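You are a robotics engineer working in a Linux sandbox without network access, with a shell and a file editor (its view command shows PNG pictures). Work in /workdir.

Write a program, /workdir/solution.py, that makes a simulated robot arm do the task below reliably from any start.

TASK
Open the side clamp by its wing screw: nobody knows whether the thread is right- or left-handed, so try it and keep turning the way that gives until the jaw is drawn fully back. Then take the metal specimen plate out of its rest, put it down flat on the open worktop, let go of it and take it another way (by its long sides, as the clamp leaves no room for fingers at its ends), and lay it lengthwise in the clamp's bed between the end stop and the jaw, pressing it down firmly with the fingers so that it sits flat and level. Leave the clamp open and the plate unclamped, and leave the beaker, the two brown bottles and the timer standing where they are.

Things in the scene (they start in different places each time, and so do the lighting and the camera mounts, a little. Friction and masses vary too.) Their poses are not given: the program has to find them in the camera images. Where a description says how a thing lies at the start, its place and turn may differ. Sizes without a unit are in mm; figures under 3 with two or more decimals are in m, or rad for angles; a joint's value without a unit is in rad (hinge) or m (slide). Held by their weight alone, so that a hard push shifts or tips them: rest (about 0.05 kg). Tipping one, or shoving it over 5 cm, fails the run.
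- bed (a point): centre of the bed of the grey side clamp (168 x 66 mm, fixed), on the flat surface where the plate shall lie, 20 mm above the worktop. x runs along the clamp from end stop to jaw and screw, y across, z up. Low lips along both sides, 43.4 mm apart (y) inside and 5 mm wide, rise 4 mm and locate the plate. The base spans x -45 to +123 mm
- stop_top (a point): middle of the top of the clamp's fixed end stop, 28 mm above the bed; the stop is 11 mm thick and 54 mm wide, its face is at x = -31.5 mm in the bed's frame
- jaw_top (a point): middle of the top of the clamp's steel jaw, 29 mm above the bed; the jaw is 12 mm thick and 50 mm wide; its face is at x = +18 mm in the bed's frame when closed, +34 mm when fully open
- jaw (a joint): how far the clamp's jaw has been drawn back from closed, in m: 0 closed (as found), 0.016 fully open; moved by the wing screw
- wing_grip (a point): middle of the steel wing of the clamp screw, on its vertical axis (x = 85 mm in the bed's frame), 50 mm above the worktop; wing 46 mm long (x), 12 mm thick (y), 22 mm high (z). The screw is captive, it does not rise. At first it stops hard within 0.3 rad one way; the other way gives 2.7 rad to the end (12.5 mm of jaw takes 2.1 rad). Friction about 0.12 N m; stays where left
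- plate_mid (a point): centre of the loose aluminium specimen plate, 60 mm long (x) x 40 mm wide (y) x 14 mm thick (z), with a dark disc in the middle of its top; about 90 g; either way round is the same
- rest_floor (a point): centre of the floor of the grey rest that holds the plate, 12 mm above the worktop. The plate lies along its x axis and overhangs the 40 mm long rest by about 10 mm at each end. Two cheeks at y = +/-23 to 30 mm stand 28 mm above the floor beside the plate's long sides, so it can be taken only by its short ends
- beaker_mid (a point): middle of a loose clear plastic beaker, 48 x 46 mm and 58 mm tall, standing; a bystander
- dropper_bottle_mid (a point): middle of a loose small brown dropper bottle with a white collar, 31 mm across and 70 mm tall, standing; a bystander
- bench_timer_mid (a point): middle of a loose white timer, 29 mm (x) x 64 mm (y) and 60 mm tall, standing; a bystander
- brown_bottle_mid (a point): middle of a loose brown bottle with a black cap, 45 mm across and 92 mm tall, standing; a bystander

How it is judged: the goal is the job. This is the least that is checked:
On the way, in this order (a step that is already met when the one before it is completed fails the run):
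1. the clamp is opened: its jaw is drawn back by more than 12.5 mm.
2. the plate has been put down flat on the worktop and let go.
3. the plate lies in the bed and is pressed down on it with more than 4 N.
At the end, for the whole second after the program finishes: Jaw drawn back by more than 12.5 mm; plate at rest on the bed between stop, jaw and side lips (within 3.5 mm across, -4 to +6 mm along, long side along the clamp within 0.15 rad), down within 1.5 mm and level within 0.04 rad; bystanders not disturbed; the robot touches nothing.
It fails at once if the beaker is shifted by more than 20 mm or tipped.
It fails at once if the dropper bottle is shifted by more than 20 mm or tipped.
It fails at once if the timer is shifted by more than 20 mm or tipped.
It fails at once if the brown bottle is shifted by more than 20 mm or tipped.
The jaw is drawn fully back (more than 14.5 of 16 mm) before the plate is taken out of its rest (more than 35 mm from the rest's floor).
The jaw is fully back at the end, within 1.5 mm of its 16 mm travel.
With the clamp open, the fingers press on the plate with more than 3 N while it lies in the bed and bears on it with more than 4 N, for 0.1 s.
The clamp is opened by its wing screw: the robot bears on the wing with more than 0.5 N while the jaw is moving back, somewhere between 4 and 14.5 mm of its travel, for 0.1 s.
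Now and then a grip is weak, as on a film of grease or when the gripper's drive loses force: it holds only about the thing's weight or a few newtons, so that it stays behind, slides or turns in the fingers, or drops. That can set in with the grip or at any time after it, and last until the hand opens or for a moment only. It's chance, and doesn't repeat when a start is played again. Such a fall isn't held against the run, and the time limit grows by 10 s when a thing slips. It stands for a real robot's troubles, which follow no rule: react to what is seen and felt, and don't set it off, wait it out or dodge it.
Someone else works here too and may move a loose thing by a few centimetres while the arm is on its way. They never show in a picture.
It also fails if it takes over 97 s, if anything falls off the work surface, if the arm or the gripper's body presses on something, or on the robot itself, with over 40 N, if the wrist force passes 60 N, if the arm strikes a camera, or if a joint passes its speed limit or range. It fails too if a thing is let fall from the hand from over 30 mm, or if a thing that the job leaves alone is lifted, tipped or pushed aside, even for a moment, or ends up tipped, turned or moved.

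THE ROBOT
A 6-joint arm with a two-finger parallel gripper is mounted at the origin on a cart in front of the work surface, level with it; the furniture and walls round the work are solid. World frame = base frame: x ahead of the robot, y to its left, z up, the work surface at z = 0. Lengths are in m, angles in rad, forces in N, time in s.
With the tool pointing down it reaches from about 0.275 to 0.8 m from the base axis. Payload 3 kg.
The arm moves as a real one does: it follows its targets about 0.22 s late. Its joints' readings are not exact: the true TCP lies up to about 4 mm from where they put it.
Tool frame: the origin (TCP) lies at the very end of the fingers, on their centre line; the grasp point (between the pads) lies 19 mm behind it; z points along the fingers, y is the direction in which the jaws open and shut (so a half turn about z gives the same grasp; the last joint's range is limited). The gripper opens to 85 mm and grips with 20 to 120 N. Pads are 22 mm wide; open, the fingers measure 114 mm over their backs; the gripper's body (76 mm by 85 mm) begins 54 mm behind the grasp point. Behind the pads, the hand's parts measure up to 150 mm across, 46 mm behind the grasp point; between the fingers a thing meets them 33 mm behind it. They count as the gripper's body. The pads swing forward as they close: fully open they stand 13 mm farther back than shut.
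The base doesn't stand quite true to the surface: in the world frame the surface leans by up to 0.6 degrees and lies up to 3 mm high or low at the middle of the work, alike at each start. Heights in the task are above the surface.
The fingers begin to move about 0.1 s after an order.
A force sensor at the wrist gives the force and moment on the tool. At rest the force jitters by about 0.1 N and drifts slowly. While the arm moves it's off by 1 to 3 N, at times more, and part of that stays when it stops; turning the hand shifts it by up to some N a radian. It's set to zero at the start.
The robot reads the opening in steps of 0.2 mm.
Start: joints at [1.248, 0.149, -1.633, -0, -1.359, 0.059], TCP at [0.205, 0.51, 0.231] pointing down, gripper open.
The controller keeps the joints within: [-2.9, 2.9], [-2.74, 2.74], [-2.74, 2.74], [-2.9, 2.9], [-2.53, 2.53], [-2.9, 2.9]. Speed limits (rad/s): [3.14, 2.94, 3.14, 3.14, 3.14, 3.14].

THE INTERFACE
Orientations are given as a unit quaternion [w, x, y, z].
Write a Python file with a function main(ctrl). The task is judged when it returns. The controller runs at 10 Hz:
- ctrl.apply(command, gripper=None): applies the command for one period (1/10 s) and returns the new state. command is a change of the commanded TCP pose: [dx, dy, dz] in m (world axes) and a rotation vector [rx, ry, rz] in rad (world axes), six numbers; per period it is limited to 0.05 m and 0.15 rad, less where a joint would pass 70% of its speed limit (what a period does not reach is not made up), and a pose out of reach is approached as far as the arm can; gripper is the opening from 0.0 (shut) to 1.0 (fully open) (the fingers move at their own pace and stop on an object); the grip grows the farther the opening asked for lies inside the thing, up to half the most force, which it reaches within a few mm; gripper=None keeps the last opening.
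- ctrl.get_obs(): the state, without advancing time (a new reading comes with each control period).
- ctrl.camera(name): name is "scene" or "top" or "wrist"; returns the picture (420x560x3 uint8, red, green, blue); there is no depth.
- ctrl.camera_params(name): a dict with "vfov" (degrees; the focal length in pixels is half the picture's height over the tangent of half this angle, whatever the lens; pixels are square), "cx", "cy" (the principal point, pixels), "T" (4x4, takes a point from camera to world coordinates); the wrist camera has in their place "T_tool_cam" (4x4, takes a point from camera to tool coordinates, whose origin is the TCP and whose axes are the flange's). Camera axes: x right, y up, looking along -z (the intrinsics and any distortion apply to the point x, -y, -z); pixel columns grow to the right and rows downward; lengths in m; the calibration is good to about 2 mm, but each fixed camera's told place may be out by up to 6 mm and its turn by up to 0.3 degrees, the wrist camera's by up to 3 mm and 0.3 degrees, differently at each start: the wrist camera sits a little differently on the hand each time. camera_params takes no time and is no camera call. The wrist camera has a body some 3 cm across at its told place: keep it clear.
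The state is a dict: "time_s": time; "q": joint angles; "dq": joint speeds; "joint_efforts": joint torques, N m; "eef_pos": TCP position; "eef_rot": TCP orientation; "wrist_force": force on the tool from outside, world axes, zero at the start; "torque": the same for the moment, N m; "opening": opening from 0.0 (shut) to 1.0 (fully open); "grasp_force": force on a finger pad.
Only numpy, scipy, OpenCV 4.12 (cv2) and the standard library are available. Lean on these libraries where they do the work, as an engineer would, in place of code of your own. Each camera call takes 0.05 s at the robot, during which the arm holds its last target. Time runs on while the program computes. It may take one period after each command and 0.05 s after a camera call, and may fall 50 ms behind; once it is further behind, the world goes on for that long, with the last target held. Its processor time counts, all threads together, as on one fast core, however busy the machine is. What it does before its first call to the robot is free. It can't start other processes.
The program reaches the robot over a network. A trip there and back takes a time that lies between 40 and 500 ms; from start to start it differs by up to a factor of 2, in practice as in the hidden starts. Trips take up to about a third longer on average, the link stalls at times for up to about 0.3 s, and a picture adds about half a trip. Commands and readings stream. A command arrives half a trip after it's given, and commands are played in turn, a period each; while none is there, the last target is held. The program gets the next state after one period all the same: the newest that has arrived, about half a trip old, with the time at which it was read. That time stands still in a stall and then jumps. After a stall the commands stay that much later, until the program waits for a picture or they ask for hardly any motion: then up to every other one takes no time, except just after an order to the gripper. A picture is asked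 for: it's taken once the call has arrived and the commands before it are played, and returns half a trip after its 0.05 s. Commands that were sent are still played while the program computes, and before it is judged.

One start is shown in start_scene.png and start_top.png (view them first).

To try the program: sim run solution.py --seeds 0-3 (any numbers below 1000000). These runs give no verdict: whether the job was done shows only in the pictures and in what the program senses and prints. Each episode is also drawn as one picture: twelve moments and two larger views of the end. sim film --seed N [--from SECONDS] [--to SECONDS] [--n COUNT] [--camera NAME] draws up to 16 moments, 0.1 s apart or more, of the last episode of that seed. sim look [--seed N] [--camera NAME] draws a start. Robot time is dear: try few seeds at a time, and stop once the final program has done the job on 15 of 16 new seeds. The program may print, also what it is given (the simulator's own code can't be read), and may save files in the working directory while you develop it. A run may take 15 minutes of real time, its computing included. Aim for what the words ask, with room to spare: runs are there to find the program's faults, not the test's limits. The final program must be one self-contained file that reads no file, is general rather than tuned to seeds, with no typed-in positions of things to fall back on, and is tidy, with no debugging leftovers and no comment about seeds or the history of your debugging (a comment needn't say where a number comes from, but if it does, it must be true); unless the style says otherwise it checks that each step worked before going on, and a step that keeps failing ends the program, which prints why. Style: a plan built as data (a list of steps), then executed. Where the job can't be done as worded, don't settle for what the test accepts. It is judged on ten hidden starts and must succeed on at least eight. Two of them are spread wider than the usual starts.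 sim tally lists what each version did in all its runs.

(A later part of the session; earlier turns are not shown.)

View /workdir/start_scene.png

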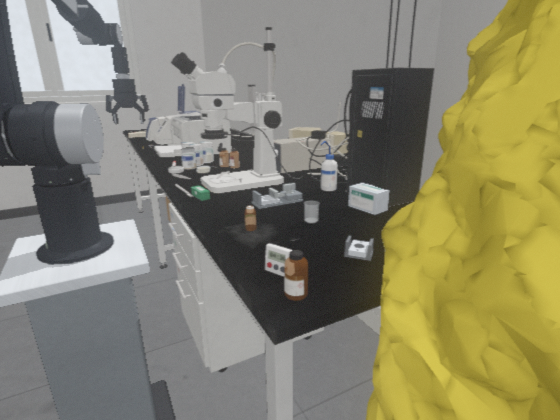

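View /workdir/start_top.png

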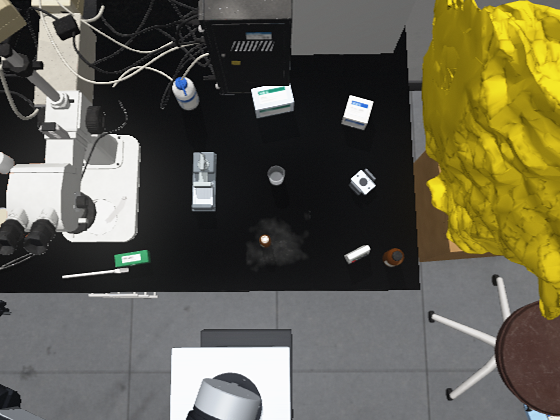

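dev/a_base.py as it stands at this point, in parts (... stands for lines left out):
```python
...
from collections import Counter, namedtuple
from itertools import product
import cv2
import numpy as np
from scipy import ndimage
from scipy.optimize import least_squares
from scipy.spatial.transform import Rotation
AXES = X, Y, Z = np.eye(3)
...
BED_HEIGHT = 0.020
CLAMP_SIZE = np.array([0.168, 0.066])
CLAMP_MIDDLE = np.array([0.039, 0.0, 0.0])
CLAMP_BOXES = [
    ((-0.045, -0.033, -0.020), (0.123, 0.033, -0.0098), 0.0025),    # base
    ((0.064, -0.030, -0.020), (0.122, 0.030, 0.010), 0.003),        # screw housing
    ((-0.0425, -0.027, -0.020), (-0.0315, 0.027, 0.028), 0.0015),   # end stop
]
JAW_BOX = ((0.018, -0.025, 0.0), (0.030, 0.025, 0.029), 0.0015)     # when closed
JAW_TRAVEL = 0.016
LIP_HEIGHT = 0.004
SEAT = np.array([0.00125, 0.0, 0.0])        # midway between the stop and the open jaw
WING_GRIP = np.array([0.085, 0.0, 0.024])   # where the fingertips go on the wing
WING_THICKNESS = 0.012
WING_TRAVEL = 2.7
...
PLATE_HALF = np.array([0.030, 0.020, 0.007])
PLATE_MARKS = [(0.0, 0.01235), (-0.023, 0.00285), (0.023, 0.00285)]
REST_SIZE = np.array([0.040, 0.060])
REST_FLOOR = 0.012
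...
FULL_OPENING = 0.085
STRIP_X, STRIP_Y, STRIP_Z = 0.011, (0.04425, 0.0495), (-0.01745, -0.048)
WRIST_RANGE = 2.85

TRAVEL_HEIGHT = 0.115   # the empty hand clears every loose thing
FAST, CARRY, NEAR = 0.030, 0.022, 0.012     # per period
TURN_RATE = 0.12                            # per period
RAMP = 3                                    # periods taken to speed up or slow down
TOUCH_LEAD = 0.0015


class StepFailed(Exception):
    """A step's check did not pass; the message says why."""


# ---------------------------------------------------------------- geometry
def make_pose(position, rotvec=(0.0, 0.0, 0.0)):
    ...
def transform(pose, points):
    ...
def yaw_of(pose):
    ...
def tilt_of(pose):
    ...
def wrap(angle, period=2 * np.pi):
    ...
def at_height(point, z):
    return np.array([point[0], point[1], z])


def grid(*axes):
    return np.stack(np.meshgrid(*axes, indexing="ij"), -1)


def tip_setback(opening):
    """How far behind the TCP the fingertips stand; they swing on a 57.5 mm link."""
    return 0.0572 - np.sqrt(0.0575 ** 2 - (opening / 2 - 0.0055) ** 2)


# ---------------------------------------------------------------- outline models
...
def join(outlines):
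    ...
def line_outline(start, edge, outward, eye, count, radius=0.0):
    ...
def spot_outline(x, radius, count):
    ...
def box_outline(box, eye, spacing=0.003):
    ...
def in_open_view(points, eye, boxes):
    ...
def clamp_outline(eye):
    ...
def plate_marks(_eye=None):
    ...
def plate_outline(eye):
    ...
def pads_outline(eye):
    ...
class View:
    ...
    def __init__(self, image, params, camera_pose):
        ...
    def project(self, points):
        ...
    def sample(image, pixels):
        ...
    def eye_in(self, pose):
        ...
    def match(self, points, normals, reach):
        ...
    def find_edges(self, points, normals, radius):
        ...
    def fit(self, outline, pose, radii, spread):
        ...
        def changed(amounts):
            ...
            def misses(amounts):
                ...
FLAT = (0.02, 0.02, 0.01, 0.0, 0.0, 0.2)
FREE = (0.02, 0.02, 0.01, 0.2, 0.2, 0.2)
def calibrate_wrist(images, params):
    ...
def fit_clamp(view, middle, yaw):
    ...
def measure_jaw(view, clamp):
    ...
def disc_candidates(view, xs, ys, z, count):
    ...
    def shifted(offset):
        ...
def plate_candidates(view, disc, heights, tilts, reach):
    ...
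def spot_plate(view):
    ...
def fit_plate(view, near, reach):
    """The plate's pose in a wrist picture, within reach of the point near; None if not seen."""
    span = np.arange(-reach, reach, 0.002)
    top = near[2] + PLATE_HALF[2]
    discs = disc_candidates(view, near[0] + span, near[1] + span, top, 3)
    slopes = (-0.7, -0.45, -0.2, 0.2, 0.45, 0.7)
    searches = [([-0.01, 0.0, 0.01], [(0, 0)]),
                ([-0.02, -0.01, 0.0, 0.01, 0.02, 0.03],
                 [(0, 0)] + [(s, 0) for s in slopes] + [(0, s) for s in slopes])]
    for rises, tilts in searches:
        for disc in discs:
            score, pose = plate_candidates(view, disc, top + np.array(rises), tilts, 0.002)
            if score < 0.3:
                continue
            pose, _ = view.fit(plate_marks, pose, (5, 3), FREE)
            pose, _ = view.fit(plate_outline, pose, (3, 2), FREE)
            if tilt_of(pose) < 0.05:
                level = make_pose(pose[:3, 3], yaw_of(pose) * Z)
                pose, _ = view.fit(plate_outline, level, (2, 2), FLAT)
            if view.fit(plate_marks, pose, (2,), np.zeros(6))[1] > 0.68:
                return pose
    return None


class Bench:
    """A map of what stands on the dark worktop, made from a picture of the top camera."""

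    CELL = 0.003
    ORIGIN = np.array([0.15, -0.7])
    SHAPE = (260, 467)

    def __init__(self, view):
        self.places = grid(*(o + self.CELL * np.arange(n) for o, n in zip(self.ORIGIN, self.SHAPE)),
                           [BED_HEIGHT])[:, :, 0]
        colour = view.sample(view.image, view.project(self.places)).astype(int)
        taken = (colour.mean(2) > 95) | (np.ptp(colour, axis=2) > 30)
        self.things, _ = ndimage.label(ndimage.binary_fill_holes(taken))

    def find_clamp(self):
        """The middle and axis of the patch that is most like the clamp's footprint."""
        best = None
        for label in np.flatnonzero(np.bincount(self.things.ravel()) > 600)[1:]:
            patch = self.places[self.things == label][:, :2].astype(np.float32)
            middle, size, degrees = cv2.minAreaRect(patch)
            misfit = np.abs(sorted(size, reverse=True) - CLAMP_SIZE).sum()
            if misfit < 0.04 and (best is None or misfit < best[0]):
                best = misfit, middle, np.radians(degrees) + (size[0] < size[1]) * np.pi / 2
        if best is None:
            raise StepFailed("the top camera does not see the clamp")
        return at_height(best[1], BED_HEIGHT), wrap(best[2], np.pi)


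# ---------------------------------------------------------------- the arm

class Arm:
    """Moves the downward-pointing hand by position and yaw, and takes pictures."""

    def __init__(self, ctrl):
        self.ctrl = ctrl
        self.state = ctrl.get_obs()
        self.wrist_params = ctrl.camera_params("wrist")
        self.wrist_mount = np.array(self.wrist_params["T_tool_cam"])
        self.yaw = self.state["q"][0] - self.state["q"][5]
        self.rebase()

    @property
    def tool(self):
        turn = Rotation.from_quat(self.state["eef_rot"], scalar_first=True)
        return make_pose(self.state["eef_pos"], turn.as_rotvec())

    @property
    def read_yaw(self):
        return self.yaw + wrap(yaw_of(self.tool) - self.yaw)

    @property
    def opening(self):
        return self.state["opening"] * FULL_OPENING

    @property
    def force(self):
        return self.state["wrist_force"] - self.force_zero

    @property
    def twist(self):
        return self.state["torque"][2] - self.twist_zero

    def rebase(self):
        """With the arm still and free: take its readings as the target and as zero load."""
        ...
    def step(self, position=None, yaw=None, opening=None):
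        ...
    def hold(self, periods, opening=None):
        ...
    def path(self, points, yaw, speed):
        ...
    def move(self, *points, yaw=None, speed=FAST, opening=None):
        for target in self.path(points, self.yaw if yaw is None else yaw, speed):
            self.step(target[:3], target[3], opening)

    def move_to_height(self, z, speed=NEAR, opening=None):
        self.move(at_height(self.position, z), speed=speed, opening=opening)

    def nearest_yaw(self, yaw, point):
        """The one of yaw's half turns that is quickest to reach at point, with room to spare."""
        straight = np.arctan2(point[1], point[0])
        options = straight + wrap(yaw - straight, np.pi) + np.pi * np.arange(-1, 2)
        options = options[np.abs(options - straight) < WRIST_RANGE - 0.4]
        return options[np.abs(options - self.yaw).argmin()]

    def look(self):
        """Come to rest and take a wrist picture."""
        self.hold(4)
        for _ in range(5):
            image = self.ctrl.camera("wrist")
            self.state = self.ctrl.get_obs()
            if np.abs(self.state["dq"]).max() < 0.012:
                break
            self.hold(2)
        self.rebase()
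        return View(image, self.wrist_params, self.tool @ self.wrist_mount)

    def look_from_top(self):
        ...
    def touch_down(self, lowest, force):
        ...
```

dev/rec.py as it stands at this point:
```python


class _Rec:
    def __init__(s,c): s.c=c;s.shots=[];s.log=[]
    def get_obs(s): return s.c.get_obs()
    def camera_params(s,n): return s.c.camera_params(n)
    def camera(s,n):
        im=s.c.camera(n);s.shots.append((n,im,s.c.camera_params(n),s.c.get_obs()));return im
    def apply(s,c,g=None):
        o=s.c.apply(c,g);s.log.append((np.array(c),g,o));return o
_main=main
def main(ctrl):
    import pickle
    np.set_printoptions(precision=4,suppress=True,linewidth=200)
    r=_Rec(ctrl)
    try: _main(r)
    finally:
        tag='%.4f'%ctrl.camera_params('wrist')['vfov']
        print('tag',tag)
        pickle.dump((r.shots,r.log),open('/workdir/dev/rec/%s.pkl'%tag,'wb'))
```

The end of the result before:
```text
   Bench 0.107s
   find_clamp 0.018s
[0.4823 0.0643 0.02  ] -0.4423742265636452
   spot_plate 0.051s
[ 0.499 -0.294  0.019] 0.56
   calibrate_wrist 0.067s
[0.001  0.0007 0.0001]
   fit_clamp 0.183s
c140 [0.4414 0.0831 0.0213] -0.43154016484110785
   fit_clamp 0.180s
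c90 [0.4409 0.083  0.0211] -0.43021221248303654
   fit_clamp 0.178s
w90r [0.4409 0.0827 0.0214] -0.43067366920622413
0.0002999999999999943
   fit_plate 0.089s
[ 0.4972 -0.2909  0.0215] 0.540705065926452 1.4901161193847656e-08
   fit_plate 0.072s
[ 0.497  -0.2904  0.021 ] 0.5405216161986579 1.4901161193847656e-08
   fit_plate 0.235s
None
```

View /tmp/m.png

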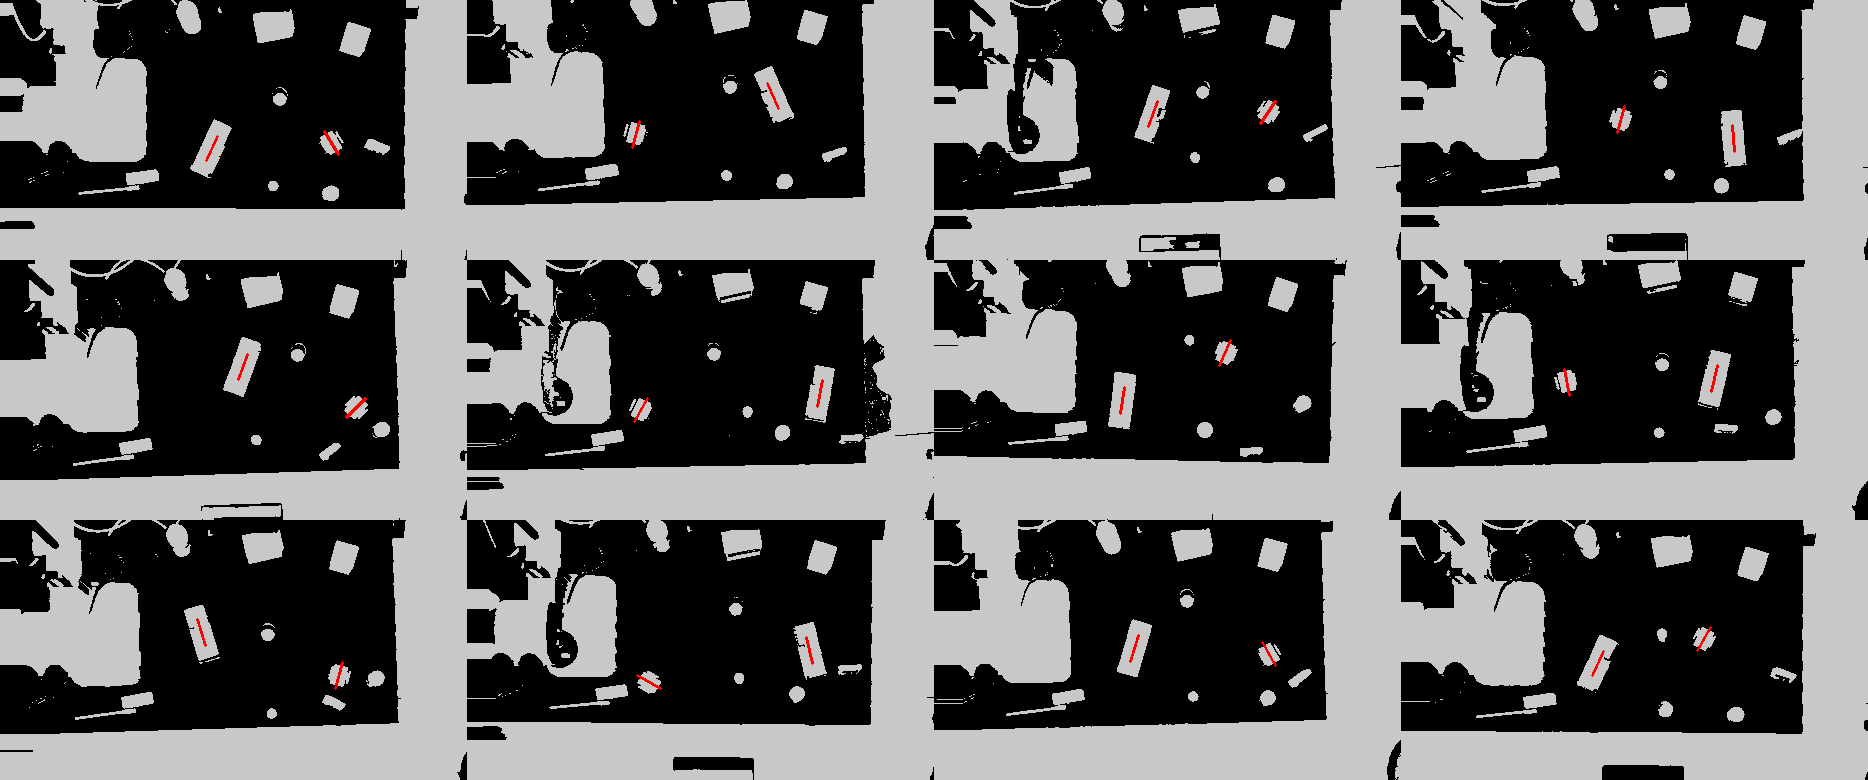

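```bash
cd /workdir; cat > dev/e2.py <<'E'
def main(ctrl):
    a=Arm(ctrl);top=a.look_from_top();im0=ctrl.camera('wrist');m,y=Bench(top).find_clamp()
    u=np.array([np.cos(y),np.sin(y),0])
    a.move([.22,.27,.22],[.33,.1,.2],at_height(m-.035*u,.115),yaw=y)
    v=a.look();a.wrist_mount=calibrate_wrist([im0,v.image],a.wrist_params);print(a.wrist_mount[:3,3]-a.wrist_params['T_tool_cam'][:3,3])
    c=fit_clamp(View(v.image,a.wrist_params,a.tool@a.wrist_mount),m,y);print(c[:3,3],yaw_of(c))
    w=transform(c,WING_GRIP)
    a.move(at_height(w,.085),yaw=yaw_of(c),opening=.03);a.move(w,speed=NEAR);a.look()
    def pr(t=''):print(t,'%.2f yaw %.3f %.3f op %.1f gf %.1f'%(a.state['time_s'],a.yaw-yaw_of(c),a.read_yaw-yaw_of(c),a.opening*1e3,a.state['grasp_force']),a.force.round(1),'%.3f'%a.twist,((a.state['eef_pos']-w)*1e3).round(1))
    for i in range(8):a.hold(1,.0115);pr()
    for o in(.011,.010,.009,.007,.004,.009):a.hold(6,o);pr(str(o))
    for sg in(1,-1):
        for i in range(60):
            a.step(yaw=a.yaw+sg*.015)
            if i%2:pr()
            if abs(a.twist)>.6 or sg*(a.yaw-yaw_of(c))>.42:break
        for i in range(5):a.hold(1);pr('h')
        if abs(a.twist)<.4:break
        a.move(a.position,yaw=yaw_of(c));a.hold(6);pr('back')
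    room=WRIST_RANGE+sg*a.state['q'][5];print('room',room)
    for t in a.path([a.position],a.yaw+sg*min(room,2.0),1):a.step(t[:3],t[3]);pr()
    for i in range(80):
        a.step(yaw=a.yaw+sg*.02)
        if i%2:pr()
        if abs(a.twist)>.6 or abs(a.state['q'][5])>2.75:break
    for i in range(5):a.hold(1);pr('h')
    for i in range(8):a.hold(1,.085);pr('o')
    a.move_to_height(.115);a.look()
E
cat dev/a_base.py dev/e2.py dev/rec.py > dev/x.py; sim run dev/x.py --seeds 1
```

```text
seed 1: ran (20.2 s, 0.07 s of it while the program computed)
  peaks (forces smoothed over 0.04 s; joint_speed as a share of its limit): {'wrist_N': 12.7, 'joint_speed': 0.36}
  printed:
    [ 0.0005  0.0036 -0.0002]
    [ 0.5713 -0.2595  0.0211] 0.41025482824827575
     6.58 yaw 0.000 0.000 op 30.0 gf 0.0 [-0.2  0.2  0.3] -0.008 [ 0.2 -0.1  0.3]
     6.66 yaw 0.000 -0.000 op 30.0 gf 0.0 [-0.1 -0.   0. ] -0.002 [ 0.2 -0.1  0.2]
     6.75 yaw 0.000 -0.000 op 20.6 gf 0.0 [0.1 0.1 0.1] -0.012 [ 0.1 -0.1  0.1]
     6.87 yaw 0.000 -0.000 op 11.8 gf 10.5 [-1.7  2.9  3.2] -0.062 [ 0.1 -0.   0. ]
     6.97 yaw 0.000 -0.000 op 11.8 gf 10.5 [-1.9  2.6  3.7] -0.061 [ 0.1 -0.   0. ]
     7.06 yaw 0.000 -0.000 op 11.8 gf 10.5 [-1.8  2.7  3.6] -0.048 [ 0.1 -0.   0.1]
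     7.17 yaw 0.000 -0.000 op 11.8 gf 10.5 [-1.8  2.5  3.6] -0.058 [ 0.1 -0.   0. ]
     7.27 yaw 0.000 -0.000 op 11.8 gf 10.5 [-1.7  2.6  3.6] -0.073 [ 0.1 -0.   0. ]
    0.011 7.88 yaw 0.000 -0.000 op 11.5 gf 22.2 [-2.2  2.8  5.5] -0.051 [ 0.1 -0.   0.1]
    0.01 8.47 yaw 0.000 -0.000 op 10.9 gf 45.5 [-3.2  3.2  9.3] -0.047 [ 0.1 -0.   0.1]
    0.009 9.07 yaw 0.000 -0.000 op 10.6 gf 59.7 [-3.9  3.6 11.7] -0.057 [ 0.1 -0.1  0.2]
    0.007 9.68 yaw 0.000 -0.000 op 10.6 gf 59.7 [-3.8  3.6 11.7] -0.059 [ 0.1 -0.1  0.2]
    0.004 10.28 yaw 0.000 -0.000 op 10.6 gf 59.7 [-3.8  3.5 11.6] -0.061 [ 0.1 -0.   0.1]
    0.009 10.88 yaw 0.000 -0.000 op 10.6 gf 59.7 [-3.8  3.6 11.7] -0.058 [ 0.1 -0.1  0.1]
     11.07 yaw 0.030 -0.000 op 10.6 gf 59.7 [-3.8  3.5 11.8] -0.058 [ 0.1 -0.   0.2]
     11.27 yaw 0.060 0.008 op 10.6 gf 59.7 [-3.7  3.4 11.6] -0.144 [ 0.1 -0.1  0.2]
     11.47 yaw 0.090 0.035 op 10.6 gf 59.7 [-3.4  2.7 11. ] -0.144 [ 0.1 -0.   0.1]
     11.68 yaw 0.120 0.065 op 10.6 gf 59.7 [-3.5  2.2 10.8] -0.144 [ 0.1 -0.1  0.1]
     11.88 yaw 0.150 0.094 op 10.6 gf 59.6 [-3.4  2.1 11.1] -0.147 [ 0.1 -0.1  0.2]
     12.06 yaw 0.180 0.122 op 10.6 gf 59.6 [-2.7  1.9 10.8] -0.155 [ 0.1 -0.1  0.2]
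     12.28 yaw 0.210 0.154 op 10.6 gf 59.5 [-2.5  1.8 10.4] -0.159 [ 0.1 -0.1  0.2]
     12.47 yaw 0.240 0.184 op 10.6 gf 59.5 [-2.5  1.2 10.5] -0.151 [ 0.1 -0.1  0.1]
     12.68 yaw 0.270 0.214 op 10.6 gf 59.5 [-1.9  1.1 10.7] -0.130 [ 0.2 -0.1  0.2]
     12.88 yaw 0.300 0.244 op 10.6 gf 59.4 [-1.4  0.6  9.8] -0.141 [ 0.1 -0.1  0.1]
     13.05 yaw 0.330 0.271 op 10.6 gf 59.4 [-1.4  0.3  9.9] -0.130 [ 0.2 -0.1  0.2]
     13.28 yaw 0.360 0.304 op 10.6 gf 59.4 [-0.6  0.1  9.5] -0.123 [ 0.1 -0.1  0.1]
     13.47 yaw 0.390 0.333 op 10.6 gf 59.3 [-0.6 -0.6  9.6] -0.133 [ 0.2 -0.1  0.2]
     13.68 yaw 0.420 0.364 op 10.6 gf 59.3 [-0.  -0.9  9. ] -0.134 [ 0.2 -0.1  0.2]
    h 13.77 yaw 0.420 0.378 op 10.6 gf 59.3 [ 0.4 -0.9  8.7] -0.130 [ 0.2 -0.2  0.2]
    h 13.87 yaw 0.420 0.393 op 10.6 gf 59.3 [ 0.5 -0.9  8.6] -0.127 [ 0.2 -0.2  0.2]
    h 13.96 yaw 0.420 0.404 op 10.6 gf 59.3 [ 0.1 -0.8  8.7] -0.138 [ 0.2 -0.1  0.2]
    h 14.07 yaw 0.420 0.411 op 10.6 gf 59.3 [ 0.5 -1.1  8.7] -0.116 [ 0.2 -0.2  0.2]
    h 14.17 yaw 0.420 0.414 op 10.6 gf 59.3 [ 0.6 -1.3  8.9] -0.123 [ 0.2 -0.2  0.2]
    room 1.738674350647397
     14.27 yaw 0.459 0.415 op 10.6 gf 59.3 [ 0.5 -1.2  8.7] -0.118 [ 0.2 -0.2  0.2]
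     14.38 yaw 0.536 0.416 op 10.6 gf 59.3 [ 0.4 -1.1  8.8] -0.126 [ 0.2 -0.2  0.2]
     14.47 yaw 0.652 0.425 op 10.6 gf 59.3 [ 0.4 -0.7  8.4] -0.143 [ 0.2 -0.2  0.2]
     14.57 yaw 0.768 0.457 op 10.6 gf 59.3 [-1.7 -0.5  9.2] -0.136 [ 0.2 -0.2  0.2]
     14.67 yaw 0.884 0.520 op 10.6 gf 59.4 [-0.2 -1.4  9.2] -0.148 [ 0.2 -0.2  0.2]
     14.76 yaw 1.000 0.602 op 10.6 gf 59.3 [ 1.2 -1.7  8.3] -0.146 [ 0.3 -0.2  0.2]
     14.87 yaw 1.116 0.714 op 10.6 gf 59.3 [-0.7 -2.5  9.8] -0.146 [ 0.3 -0.2  0.2]
     14.97 yaw 1.231 0.834 op 10.6 gf 59.3 [ 1.4 -3.   8.4] -0.145 [ 0.4 -0.2  0.2]
     15.07 yaw 1.347 0.948 op 10.6 gf 59.3 [ 0.6 -2.5  9.2] -0.142 [ 0.4 -0.3  0.2]
     15.17 yaw 1.463 1.053 op 10.6 gf 59.2 [ 1.7 -2.9  7.6] -0.148 [ 0.5 -0.3  0.2]
     15.26 yaw 1.579 1.159 op 10.6 gf 59.3 [ 0.6 -1.2  8.2] -0.130 [ 0.6 -0.3  0.2]
     15.37 yaw 1.695 1.284 op 10.6 gf 59.2 [ 3.3 -2.7  7.8] -0.130 [ 0.6 -0.3  0.2]
     15.47 yaw 1.811 1.400 op 10.6 gf 59.3 [ 1.  -1.1  8.4] -0.140 [ 0.7 -0.3  0.2]
     15.53 yaw 1.927 1.478 op 10.6 gf 59.3 [2.3 0.1 8.1] -0.120 [ 0.7 -0.3  0.2]
     15.67 yaw 2.043 1.632 op 10.6 gf 59.2 [2.4 1.1 7.4] -0.132 [ 0.8 -0.3  0.2]
     15.76 yaw 2.120 1.738 op 10.6 gf 59.3 [3.4 2.5 7. ] -0.125 [ 0.8 -0.3  0.2]
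     15.86 yaw 2.159 1.854 op 10.6 gf 59.3 [4.1 2.3 7.8] -0.128 [ 0.8 -0.2  0.2]
     16.07 yaw 2.199 2.060 op 10.6 gf 59.3 [3.7 4.4 7.7] -0.121 [ 0.9 -0.2  0.2]
    h 16.18 yaw 2.199 2.116 op 10.6 gf 59.3 [2.9 3.  8.4] -0.111 [ 1.  -0.1  0.2]
    h 16.27 yaw 2.199 2.153 op 10.6 gf 59.3 [3.5 1.8 7.9] -0.125 [ 1.  -0.1  0.2]
    h 16.38 yaw 2.199 2.175 op 10.6 gf 59.3 [3.5 1.3 8.2] -0.120 [ 1.  -0.1  0.2]
    h 16.47 yaw 2.199 2.186 op 10.6 gf 59.3 [3.6 1.5 7.7] -0.115 [ 1.  -0.1  0.2]
    h 16.57 yaw 2.199 2.191 op 10.6 gf 59.3 [3.5 1.6 7.9] -0.116 [ 1.  -0.1  0.2]
    o 16.68 yaw 2.199 2.193 op 10.6 gf 59.3 [3.5 1.6 8. ] -0.112 [ 1.  -0.1  0.2]
    o 16.77 yaw 2.199 2.194 op 10.6 gf 59.3 [3.6 1.6 8. ] -0.127 [ 1.  -0.1  0.2]
    o 16.88 yaw 2.199 2.196 op 18.9 gf 0.0 [0.7 0.9 0.4] -0.029 [ 0.7 -0.  -0. ]
    o 16.98 yaw 2.199 2.197 op 33.7 gf 0.0 [0.4 0.4 0.4] -0.022 [ 0.6 -0.  -0.1]
    o 17.07 yaw 2.199 2.198 op 48.7 gf 0.0 [0.4 0.6 0.1] -0.021 [ 0.7 -0.  -0.1]
    o 17.18 yaw 2.199 2.198 op 63.3 gf 0.0 [0.4 0.8 0. ] -0.020 [ 0.6 -0.  -0.1]
    o 17.27 yaw 2.199 2.198 op 77.1 gf 0.0 [0.3 0.8 0.3] -0.027 [ 0.7 -0.  -0.1]
    o 17.37 yaw 2.199 2.199 op 85.0 gf 0.0 [0.5 0.6 0. ] -0.035 [ 0.6 -0.  -0.1]
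    tag 62.2534
seed 1 drawn, picture: /workdir/pics/film_3_1.png
1 run
```

```bash
cd /workdir; python3 - <<'E'
s=open('dev/a_base.py').read()
a=s.index('class Bench:');b=s.index('# ---------------------------------------------------------------- the arm')
s=s[:a]+'''class Bench:
    """A map of what stands on the dark worktop, made from a picture of the top camera."""

    CELL = 0.003
    ORIGIN = np.array([0.15, -0.7])
    SHAPE = (260, 467)

    def __init__(self, view):
        axes = [o + self.CELL * np.arange(n) for o, n in zip(self.ORIGIN, self.SHAPE)]
        self.places = grid(*axes, [BED_HEIGHT])[:, :, 0]
        colour = view.sample(view.image, view.project(self.places)).astype(int)
        taken = (colour.mean(2) > 95) | (np.ptp(colour, axis=2) > 30)
        self.taken = cv2.morphologyEx(taken.astype(np.uint8), cv2.MORPH_CLOSE, np.ones((3, 3))) > 0
        self.bystander_distance = None

    def find_clamp(self):
        """The middle and axis of the patch that is most like the clamp's footprint."""
        patches, _ = ndimage.label(self.taken)
        found = []
        for label in np.flatnonzero(np.bincount(patches.ravel()) > 600)[1:]:
            patch = self.places[patches == label][:, :2].astype(np.float32)
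            middle, size, degrees = cv2.minAreaRect(patch)
            misfit = np.abs(sorted(size, reverse=True) - CLAMP_SIZE).sum()
            found.append((misfit, middle, np.radians(degrees) + (size[0] < size[1]) * np.pi / 2))
        misfit, middle, yaw = min(found, default=(np.inf, None, None))
        if misfit > 0.04:
            raise StepFailed("the top camera does not see the clamp")
        return at_height(middle, BED_HEIGHT), wrap(yaw, np.pi)

    def note_bystanders(self, clamp_middle, plate):
        """Everything on the map but the clamp and the plate in its rest is to be kept clear of."""
        own = ((distance_to_footprint(self.places, clamp_middle, CLAMP_SIZE) < 0.012)
               | (distance_to_footprint(self.places, plate, 2 * PLATE_HALF[[0, 0]]) < 0.012))
        self.bystander_distance = self.CELL * ndimage.distance_transform_edt(~self.taken | own)

    def clearance(self, points):
        cells = np.moveaxis((points[..., :2] - self.ORIGIN) / self.CELL, -1, 0)
        return ndimage.map_coordinates(self.bystander_distance, cells, order=1)

    def reachable(self, stride):
        places = self.places[::stride, ::stride].reshape(-1, 3)
        radius = np.hypot(places[:, 0], places[:, 1])
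        return places[(radius > 0.37) & (radius < 0.70)]

    def route(self, start, end):
        """A via point that leads round the bystanders, and whether the way still passes close."""
        start, end = at_height(start, BED_HEIGHT), at_height(end, BED_HEIGHT)
        vias = np.vstack([(start + end) / 2, self.reachable(8)])
        share = np.linspace(0, 1, 16)[:, None, None]
        ways = np.concatenate([start + share * (vias - start), vias + share * (end - vias)])
        room = self.clearance(ways)
        strides = np.linalg.norm(np.diff(ways, axis=0), axis=2)
        best = (strides * (1 + (np.maximum(0, 0.11 - room[1:]) / 0.02) ** 2)).sum(0).argmin()
        needed = min(0.065, room[0, best] - 0.005, room[-1, best] - 0.005)
        return vias[best], room[:, best].min() < needed


'''+s[b:]
s=s.replace('''def tip_setback(''','''def distance_to_footprint(points, pose, size):
    """Level distance to a rectangle of the given size that is centred on pose."""
    local = transform(np.linalg.inv(pose), points)[..., :2]
    return np.linalg.norm(np.maximum(np.abs(local) - size / 2, 0), axis=-1)


def tip_setback(''')
a=s.index('    def nearest_yaw');b=s.index('    def look(self)')
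s=s[:a]+'''    def usable_yaw(self, yaw, point, near=None):
        """Of yaw's half turns that the wrist can take at point, the nearest to the yaw near."""
        straight = np.arctan2(point[1], point[0])
        options = straight + wrap(yaw - straight, np.pi) + np.pi * np.arange(-1, 2)
        options = options[np.abs(options - straight) < WRIST_RANGE - 0.4]
        return options[np.abs(options - (self.yaw if near is None else near)).argmin()]

    def wait_for(self, condition, periods=15):
        for _ in range(periods):
            if condition():
                return True
            self.step()
        return condition()

    def is_still(self):
        return np.abs(self.state["dq"]).max() < 0.012

    def settle(self):
        self.hold(3)
        self.wait_for(lambda: self.is_still()
                      and np.linalg.norm(self.state["eef_pos"] - self.position) < 0.0015)
        self.rebase()

    def grip(self, width, squeeze):
        """Close on a thing of known width, asking for squeeze less."""
        self.hold(3)
        self.hold(2, width - squeeze)
        firm = self.wait_for(lambda: self.state["grasp_force"] > FIRM_GRIP
                             and abs(self.opening - width) < 0.003)
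        if not firm:
            raise StepFailed(f"no firm grip ({self.state['grasp_force']:.1f} N "
                             f"at {1000 * self.opening:.1f} mm)")

    def release(self, opening):
        self.hold(3, opening)

'''+s[b:]
s=s.replace('''            if np.abs(self.state["dq"]).max() < 0.012:
                break''','''            if self.is_still():
                break''')
s=s.replace('''    @property
    def force(self):''','''    @property
    def holding(self):
        return self.state["grasp_force"] > 0.1

    @property
    def force(self):''')
s=s.replace('''TOUCH_LEAD = 0.0015
''','''TOUCH_LEAD = 0.0015     # contact is about 20 N per mm
FIRM_GRIP = 8.0
''')
open('dev/a_base.py','w').write(s)
E
cat > dev/b_job.py <<'E'


# ---------------------------------------------------------------- the job

# turn: hand yaw against the plate's long axis; depth: fingertips below the plate's middle.
Grip = namedtuple("Grip", "turn width depth")
BY_ENDS = Grip(np.pi / 2, 2 * PLATE_HALF[0], 0.0035)
BY_SIDES = Grip(0.0, 2 * PLATE_HALF[1], 0.0018)     # the tips stay above the clamp's lips

FINGER_ROOM = 0.010     # the hand opens this much wider than the plate
WING_OPENING = 0.034
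CARRY_HEIGHT = 0.068    # just over the wing, so that a plate that slips does not fall far
STOP_TORQUE = 0.45
TURN_LEAD = 0.16
MAX_TILT_IN_HAND = 0.12


class Job:
    """What is known of the scene, and the actions that the plan is made of."""

    def __init__(self, ctrl):
        self.arm = Arm(ctrl)
        self.bench = None
        self.clamp = None           # pose of the bed
        self.plate = None           # pose in which the plate was last seen
        self.rest = None            # pose of the plate as it lay in its rest
        self.grip = None
        self.wing_angle = 0.0       # from where it was found, anticlockwise
        self.thread = 0             # sign of the turn that opens the clamp, once known
        self.tried_way = 0
        self.put_down = False

    # ---- finding things

    def survey(self):
        view = self.arm.look_from_top()
        self.bench = Bench(view)
        middle, yaw = self.bench.find_clamp()
        middle = make_pose(middle, yaw * Z)
        self.clamp = middle @ make_pose(-CLAMP_MIDDLE)
        self.plate = spot_plate(view)
        if self.plate is None:
            raise StepFailed("the top camera does not see the plate")
        self.bench.note_bystanders(middle, self.plate)

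    def swing_in(self):
        """Come round at a short radius, clear of the tall equipment on the bench."""
        arm, bed = self.arm, self.clamp[:3, 3]
        self.first_picture = arm.ctrl.camera("wrist")
        start, end = np.arctan2(arm.position[1], arm.position[0]), np.arctan2(bed[1], bed[0])
        angles = start + np.clip(end - start, [-0.3, -0.9], [0.3, 0.9])
        arc = [[0.35 * np.cos(a), 0.35 * np.sin(a), arm.position[2]] for a in angles]
        arm.move(*arc, at_height(bed, TRAVEL_HEIGHT), yaw=self.clamp_yaw(), opening=FULL_OPENING)

    def locate_clamp(self):
        arm = self.arm
        image = arm.look().image
        arm.wrist_mount = calibrate_wrist([self.first_picture, image], arm.wrist_params)
        view = View(image, arm.wrist_params, arm.tool @ arm.wrist_mount)
        self.clamp = fit_clamp(view, transform(self.clamp, CLAMP_MIDDLE), yaw_of(self.clamp))

    def clamp_yaw(self):
        """The hand's yaw along the clamp that leaves the wrist nearest the middle of its range."""
        bed = self.clamp[:3, 3]
        return self.arm.usable_yaw(yaw_of(self.clamp), bed, np.arctan2(bed[1], bed[0]))

    def see_plate(self, near, reach):
        pose = fit_plate(self.arm.look(), near, reach)
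        if pose is None:
            raise StepFailed("the wrist camera does not see the plate")
        self.plate = pose

    def find_plate(self):
        """Look for the plate round where it was last, from higher up if need be."""
        arm, near = self.arm, self.plate[:3, 3]
        yaw = arm.usable_yaw(yaw_of(self.plate) + BY_ENDS.turn, near) if self.rest is None else None
        for height, reach in ((TRAVEL_HEIGHT, 0.09), (0.22, 0.18)):
            arm.move(at_height(near, height), yaw=yaw, opening=FULL_OPENING)
            pose = fit_plate(arm.look(), near, reach)
            if pose is not None:
                self.plate = pose
                return
        raise StepFailed("the plate is not to be seen near where it was")

    def worktop_height(self):
        heights = [self.clamp[2, 3] - BED_HEIGHT, self.rest[2, 3] - PLATE_HALF[2] - REST_FLOOR]
        return np.mean(heights)

    def fixture_clearance(self, points):
        """Level distance to the clamp or the rest, whichever is nearer."""
        clamp = distance_to_footprint(points, self.clamp @ make_pose(CLAMP_MIDDLE), CLAMP_SIZE)
        return np.minimum(clamp, distance_to_footprint(points, self.rest, REST_SIZE))

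    # ---- the wing screw

    def grip_wing(self):
        arm, wing = self.arm, transform(self.clamp, WING_GRIP)
        yaw = self.clamp_yaw()
        if self.thread:
            options = yaw + self.wing_angle + np.pi * np.arange(-2, 3)
            wrist = arm.state["q"][5] - (options - arm.read_yaw)
            wrist += np.arctan2(wing[1], wing[0]) - np.arctan2(arm.position[1], arm.position[0])
            needed = WING_TRAVEL + 0.3 - abs(self.wing_angle)
            shortfall = np.maximum(0, needed - WRIST_RANGE - self.thread * wrist)
            cost = np.abs(options - arm.yaw) + 100 * shortfall
            yaw = options[np.where(np.abs(wrist) < WRIST_RANGE, cost, np.inf).argmin()]
        arm.move(wing + 0.030 * Z, yaw=yaw, opening=WING_OPENING)
        arm.hold(1)
        arm.move(wing, speed=NEAR)
        arm.grip(WING_THICKNESS, 0.002)

    def leave_wing(self):
        self.arm.release(max(WING_OPENING, self.arm.opening + 0.01))
        self.arm.move_to_height(transform(self.clamp, WING_GRIP)[2] + 0.030)

    def turn_wing(self, way, free_until, limit):
        """Turn the wing one way up to the angle limit; returns whether it met a stop.

        Up to the angle free_until no stop is expected.  Beyond it the target leads the last
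        reading by TURN_LEAD at most.  The wrist's range may end the turn early.
        """
        arm = self.arm
        origin = arm.read_yaw - self.wing_angle
        limit = min(limit, way * (self.wing_angle + arm.state["q"][5]) + WRIST_RANGE)
        free_until, rate = min(free_until, limit), 0.0
        for _ in range(100):
            self.wing_angle = arm.read_yaw - origin
            angle, target = way * self.wing_angle, way * (arm.yaw - origin)
            if -way * arm.twist > STOP_TORQUE:
                return True
            if arm.opening > WING_THICKNESS + 0.005:
                raise StepFailed("the wing stays behind in the fingers")
            if angle > limit - 0.02:
                return False
            ahead = min(limit, max(free_until, angle + TURN_LEAD)) - target
            rate = np.clip(ahead, 0, min(rate + TURN_RATE / RAMP, TURN_RATE))
            arm.step(yaw=arm.yaw + way * rate)
        raise StepFailed("the hand does not turn")

    def find_thread(self):
        """Try the way in which the wrist has more room; if that stops hard, it is the other."""
        if not self.thread:
            self.tried_way = 1 if self.arm.state["q"][5] > 0 else -1
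            stopped = self.turn_wing(self.tried_way, 0.0, 0.42)
            self.thread = -self.tried_way if stopped else self.tried_way

    def turn_to_end(self):
        for _ in range(2):
            if self.turn_wing(self.thread, WING_TRAVEL - 0.08, WING_TRAVEL + 0.3):
                return
            self.leave_wing()
            self.grip_wing()
        raise StepFailed("the screw's end stop was not felt")

    def check_jaw(self):
        """Let go and look at the jaw from a little to one side."""
        arm = self.arm
        self.leave_wing()
        camera = arm.tool[:3, :3] @ arm.wrist_mount[:3, 3]
        side = np.copysign(0.04, camera @ self.clamp[:3, 1])
        arm.move(at_height(transform(self.clamp, np.array([0.035, side, 0.0])), TRAVEL_HEIGHT))
        travel = measure_jaw(arm.look(), self.clamp)
        print(f"jaw drawn back {1000 * travel:.1f} mm")
        if travel < JAW_TRAVEL - 0.001:
            self.thread = (self.thread or self.tried_way) if travel > 0.002 else 0
            self.wing_angle = self.thread * WING_TRAVEL * travel / JAW_TRAVEL
            raise StepFailed("the jaw is not fully back")

    # ---- the plate

    def take_plate(self, grip):
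        """Hover until the plate is seen right under the fingers, then grip and lift it."""
        arm = self.arm
        self.grip = grip
        for _ in range(4):
            aimed = self.plate[:3, 3]
            prefer = self.clamp_yaw() if grip is BY_SIDES else None
            yaw = arm.usable_yaw(yaw_of(self.plate) + grip.turn, aimed, prefer)
            hover = aimed + (0.028 + 0.03 * tilt_of(self.plate)) * Z
            if np.linalg.norm((hover - arm.position)[:2]) > 0.01:
                arm.move(at_height(hover, max(arm.position[2], CARRY_HEIGHT)), yaw=yaw)
            arm.move(hover, yaw=yaw, speed=CARRY, opening=grip.width + FINGER_ROOM)
            self.see_plate(aimed, 0.07)
            turn = wrap(yaw_of(self.plate) + grip.turn - arm.yaw, np.pi)
            if np.linalg.norm(self.plate[:3, 3] - aimed) < 0.005 and abs(turn) < 0.1:
                break
        else:
            raise StepFailed("the plate does not stay in place")
        if self.rest is None:
            self.rest = self.plate
        goal = self.plate[:3, 3] - (grip.depth + tip_setback(grip.width)) * Z
        arm.move(at_height(goal, arm.position[2] - 0.005), yaw=arm.yaw + turn, speed=NEAR)
        arm.move(goal, speed=NEAR)
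        arm.grip(grip.width, 0.0015)
        self.in_hand = self.plate[:3, 3] - arm.state["eef_pos"]

    def carry(self, goal, yaw):
        """Carry the plate round the bystanders until the hand is at goal."""
        arm = self.arm
        via, tight = self.bench.route(arm.position, goal)
        height = TRAVEL_HEIGHT if tight else CARRY_HEIGHT
        self.follow([at_height(arm.position, height)], arm.yaw, NEAR)
        if np.linalg.norm((goal - arm.position)[:2]) > 0.03:
            self.follow([at_height(via, height), at_height(goal, height)], yaw, CARRY)
        self.follow([goal], yaw, NEAR)
        self.see_plate(arm.position + self.in_hand, 0.03)
        self.check_holding()
        self.in_hand = self.plate[:3, 3] - arm.position

    def follow(self, points, yaw, speed):
        for target in self.arm.path(points, yaw, speed):
            self.arm.step(target[:3], target[3])
            self.check_holding()

    def check_holding(self):
        if not self.arm.holding:
            self.plate = make_pose(at_height(self.arm.state["eef_pos"], REST_FLOOR))
            raise StepFailed("the plate has slipped out of the fingers")

    def plate_bottom(self):
        return self.plate[2, 3] - np.abs(self.plate[2, :3]) @ PLATE_HALF

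    def put_on_worktop(self):
        arm, floor = self.arm, self.worktop_height()
        places = self.bench.reachable(3)
        room = np.minimum(self.bench.clearance(places), self.fixture_clearance(places) + 0.02)
        detour = sum(np.linalg.norm((places - p)[:, :2], axis=1)
                     for p in (arm.position, self.clamp[:3, 3]))
        best = (np.minimum(room, 0.12) - 0.1 * detour).argmax()
        if room[best] < 0.07:
            raise StepFailed("there is no free place on the worktop")
        yaw = arm.usable_yaw(self.clamp_yaw() + self.grip.turn, places[best])
        self.carry(at_height(places[best], floor + 0.022 + 0.03 * tilt_of(self.plate)), yaw)
        contact = arm.position[2] - (self.plate_bottom() - floor)
        arm.move_to_height(contact + 0.003)
        touched = arm.touch_down(contact - 0.008, 4.0)
        if touched is None:
            raise StepFailed("the worktop was not felt")
        arm.step(at_height(arm.position, touched))
        self.let_go(floor + 0.035)
        self.plate = make_pose(at_height(self.plate[:3, 3], floor + PLATE_HALF[2]),
                               yaw_of(self.plate) * Z)
        self.put_down = True

    def let_go(self, height):
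        arm = self.arm
        arm.release(self.grip.width + FINGER_ROOM)
        if not arm.wait_for(lambda: arm.opening > self.grip.width + FINGER_ROOM / 2):
            raise StepFailed("the fingers do not open")
        arm.move_to_height(height)

    def fit_for_bed(self):
        return self.put_down and self.grip is BY_SIDES and tilt_of(self.plate) < MAX_TILT_IN_HAND

    def lay_in_bed(self):
        arm, seat = self.arm, transform(self.clamp, SEAT)
        if self.fit_for_bed():
            self.carry(seat + 0.043 * Z, self.clamp_yaw())
        if not self.fit_for_bed():
            raise StepFailed("the plate has to be put down on the worktop first")
        contact = max(arm.position[2] - (self.plate_bottom() - seat[2]),
                      seat[2] + LIP_HEIGHT - tip_setback(BY_SIDES.width))
        goal = seat - self.in_hand
        yaw = arm.yaw + wrap(yaw_of(self.clamp) - yaw_of(self.plate), np.pi)
        self.follow([at_height(goal, arm.position[2] - 0.002)], yaw, NEAR / 2)
        self.follow([at_height(goal, contact + LIP_HEIGHT + 0.001)], yaw, NEAR / 2)
        touched = arm.touch_down(contact - 0.003, 4.0)
        self.check_holding()
        if touched is None:
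            raise StepFailed("the bed was not felt")
        print(f"bed felt {1000 * (touched - contact):+.1f} mm from where it was seen")
        if touched > contact + 0.6 * LIP_HEIGHT:
            raise StepFailed("the plate stops short of the bed")
        arm.step(at_height(arm.position, touched))
        self.plate = self.clamp @ make_pose(SEAT + PLATE_HALF[2] * Z)
        self.let_go(seat[2] + 2 * PLATE_HALF[2] + 0.004)

    def press(self):
        """Press on the middle of the plate with the nearly shut fingers."""
        arm = self.arm
        top = transform(self.clamp, SEAT + 2 * PLATE_HALF[2] * Z)
        if arm.position[2] > top[2] + 0.01:
            arm.move(at_height(top, CARRY_HEIGHT), yaw=self.clamp_yaw(), opening=0.01)
        arm.move(top + 0.004 * Z, speed=NEAR)
        arm.hold(3, 0.01)
        arm.move(top + 0.002 * Z)
        arm.settle()
        touched = arm.touch_down(top[2] - 0.003, 9.0)
        if touched is None:
            raise StepFailed("the plate was not felt in the bed")
        arm.hold(5)
        force, proud = arm.force[2], arm.state["eef_pos"][2] - top[2]
        print(f"pressed with {force:.0f} N, top {1000 * proud:+.1f} mm from its seated height")
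        if force < 7.0 or proud > 0.0015:
            raise StepFailed("the plate did not go down on the bed")

    def seated(self):
        in_bed = np.linalg.inv(self.clamp) @ self.plate
        offset = in_bed[:3, 3] - SEAT - PLATE_HALF[2] * Z
        return (np.all(np.abs(offset) < [0.004, 0.0025, 0.002])
                and abs(wrap(yaw_of(in_bed), np.pi)) < 0.08 and tilt_of(in_bed) < 0.07)

    def inspect(self):
        self.arm.move_to_height(0.08, CARRY)
        self.arm.hold(2, FULL_OPENING)
        self.see_plate(self.plate[:3, 3], 0.03)
        offset = transform(np.linalg.inv(self.clamp), self.plate[:3, 3]) - PLATE_HALF[2] * Z
        print("plate in the bed's frame (mm):", np.round(1000 * offset, 1))
        if not self.seated():
            raise StepFailed("the plate is not seated in the bed")

    # ---- after a failure: each returns the name of the step to go on with

    def finger_room(self, grip):
        """How far the fingers would stay from other things when taking the plate this way."""
        hand = make_pose(self.plate[:3, 3], (yaw_of(self.plate) + grip.turn) * Z)
        reach = (grip.width + FINGER_ROOM) / 2 + np.array([0.0, 0.012])
        fingers = transform(hand, grid([-0.012, 0.012], np.r_[reach, -reach], [0.0]).reshape(-1, 3))
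        return min(self.fixture_clearance(fingers).min(), self.bench.clearance(fingers).min() - 0.02)

    def recover_plate(self):
        arm = self.arm
        if arm.holding and arm.position[2] > self.worktop_height() + 0.02:
            return "lay in bed" if self.fit_for_bed() else "put on worktop"
        if arm.holding or arm.position[2] < 0.03:
            arm.release(self.grip.width + FINGER_ROOM)
        arm.move_to_height(max(arm.position[2], CARRY_HEIGHT), CARRY)
        self.find_plate()
        if self.rest is None:
            return "take by ends"
        if self.put_down and self.seated():
            return "press"
        place = self.plate[:3, 3]
        on_clamp = distance_to_footprint(place, self.clamp @ make_pose(CLAMP_MIDDLE), CLAMP_SIZE) == 0
        in_rest = distance_to_footprint(place, self.rest, REST_SIZE) == 0
        if on_clamp or in_rest:
            return "take by sides" if on_clamp else "take by ends"
        sides, ends = (min(self.finger_room(grip), 0.005) for grip in (BY_SIDES, BY_ENDS))
        return "take by sides" if sides > ends or (sides == ends and self.put_down) else "take by ends"


# on_failure names the step to go on with, or is a function that works that out.
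Step = namedtuple("Step", "name action on_failure")

PLAN = [
    Step("survey", Job.survey, "survey"),
    Step("swing in", Job.swing_in, "swing in"),
    Step("locate clamp", Job.locate_clamp, "locate clamp"),
    Step("grip wing", Job.grip_wing, "check jaw"),
    Step("find thread", Job.find_thread, "check jaw"),
    Step("turn to end", Job.turn_to_end, "check jaw"),
    Step("check jaw", Job.check_jaw, "grip wing"),
    Step("find plate", Job.find_plate, "find plate"),
    Step("take by ends", lambda job: job.take_plate(BY_ENDS), Job.recover_plate),
    Step("put on worktop", Job.put_on_worktop, Job.recover_plate),
    Step("take by sides", lambda job: job.take_plate(BY_SIDES), Job.recover_plate),
    Step("lay in bed", Job.lay_in_bed, Job.recover_plate),
    Step("press", Job.press, Job.recover_plate),
    Step("inspect", Job.inspect, Job.recover_plate),
]
MAX_FAILURES = 4


def main(ctrl):
    cv2.setNumThreads(1)
    job, failures, index = Job(ctrl), Counter(), 0
    names = [step.name for step in PLAN]
    while index < len(PLAN):
        step = PLAN[index]
        try:
            step.action(job)
            print(f"{job.arm.state['time_s']:5.1f} s  {step.name}: done")
            index += 1
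        except StepFailed as reason:
            print(f"{job.arm.state['time_s']:5.1f} s  {step.name}: failed, {reason}")
            failures[step.name] += 1
            if failures[step.name] == MAX_FAILURES:
                print(f"giving up: '{step.name}' keeps failing")
                return
            try:
                resume = step.on_failure(job) if callable(step.on_failure) else step.on_failure
            except StepFailed as obstacle:
                print(f"giving up: {obstacle}")
                return
            index = names.index(resume)
    print("job done")
E
sed -i "s/tag='%.4f'%ctrl.camera_params('wrist')\['vfov'\]/tag='%05d'%(int(r.shots[0][1].astype(int).sum())%100000)/" dev/rec.py
cat > dev/mk.sh <<'E'
cd /workdir; cat dev/a_base.py dev/b_job.py > solution.py; cat solution.py dev/rec.py > dev/x.py
E
sh dev/mk.sh; sim run dev/x.py --seeds 2-3
```

```text
seed 2: ran (29.8 s, 0.72 s of it while the program computed)
  peaks (forces smoothed over 0.04 s; joint_speed as a share of its limit): {'wrist_N': 33.23, 'joint_speed': 0.38}
  printed:
      0.0 s  survey: done
      3.0 s  swing in: done
      4.1 s  locate clamp: done
      6.0 s  grip wing: done
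      7.6 s  find thread: done
     10.5 s  turn to end: done
    jaw drawn back 16.3 mm
     12.4 s  check jaw: done
     15.1 s  find plate: done
     16.3 s  take by ends: failed, the wrist camera does not see the plate
     20.8 s  take by ends: failed, the wrist camera does not see the plate
     23.8 s  take by ends: failed, the wrist camera does not see the plate
     28.3 s  take by ends: failed, the wrist camera does not see the plate
    giving up: 'take by ends' keeps failing
    tag 52592
seed 3: ran (37.6 s, 0.11 s of it while the program computed)
  peaks (forces smoothed over 0.04 s; joint_speed as a share of its limit): {'wrist_N': 27.88, 'joint_speed': 0.38}
  printed:
      0.0 s  survey: done
      3.6 s  swing in: done
      4.5 s  locate clamp: done
      6.4 s  grip wing: done
      7.7 s  find thread: done
     10.4 s  turn to end: done
    jaw drawn back 16.5 mm
     12.3 s  check jaw: done
     14.4 s  find plate: done
     17.0 s  take by ends: done
     22.2 s  put on worktop: done
     26.1 s  take by sides: done
    bed felt +1.0 mm from where it was seen
     32.4 s  lay in bed: done
    pressed with 27 N, top +0.5 mm from its seated height
     35.0 s  press: done
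    plate in the bed's frame (mm): [ 1.  -0.8  1. ]
     36.3 s  inspect: done
    job done
    tag 56672
seed 2 drawn, picture: /workdir/pics/film_5_2.png
seed 3 drawn, picture: /workdir/pics/film_5_3.png
2 run
```

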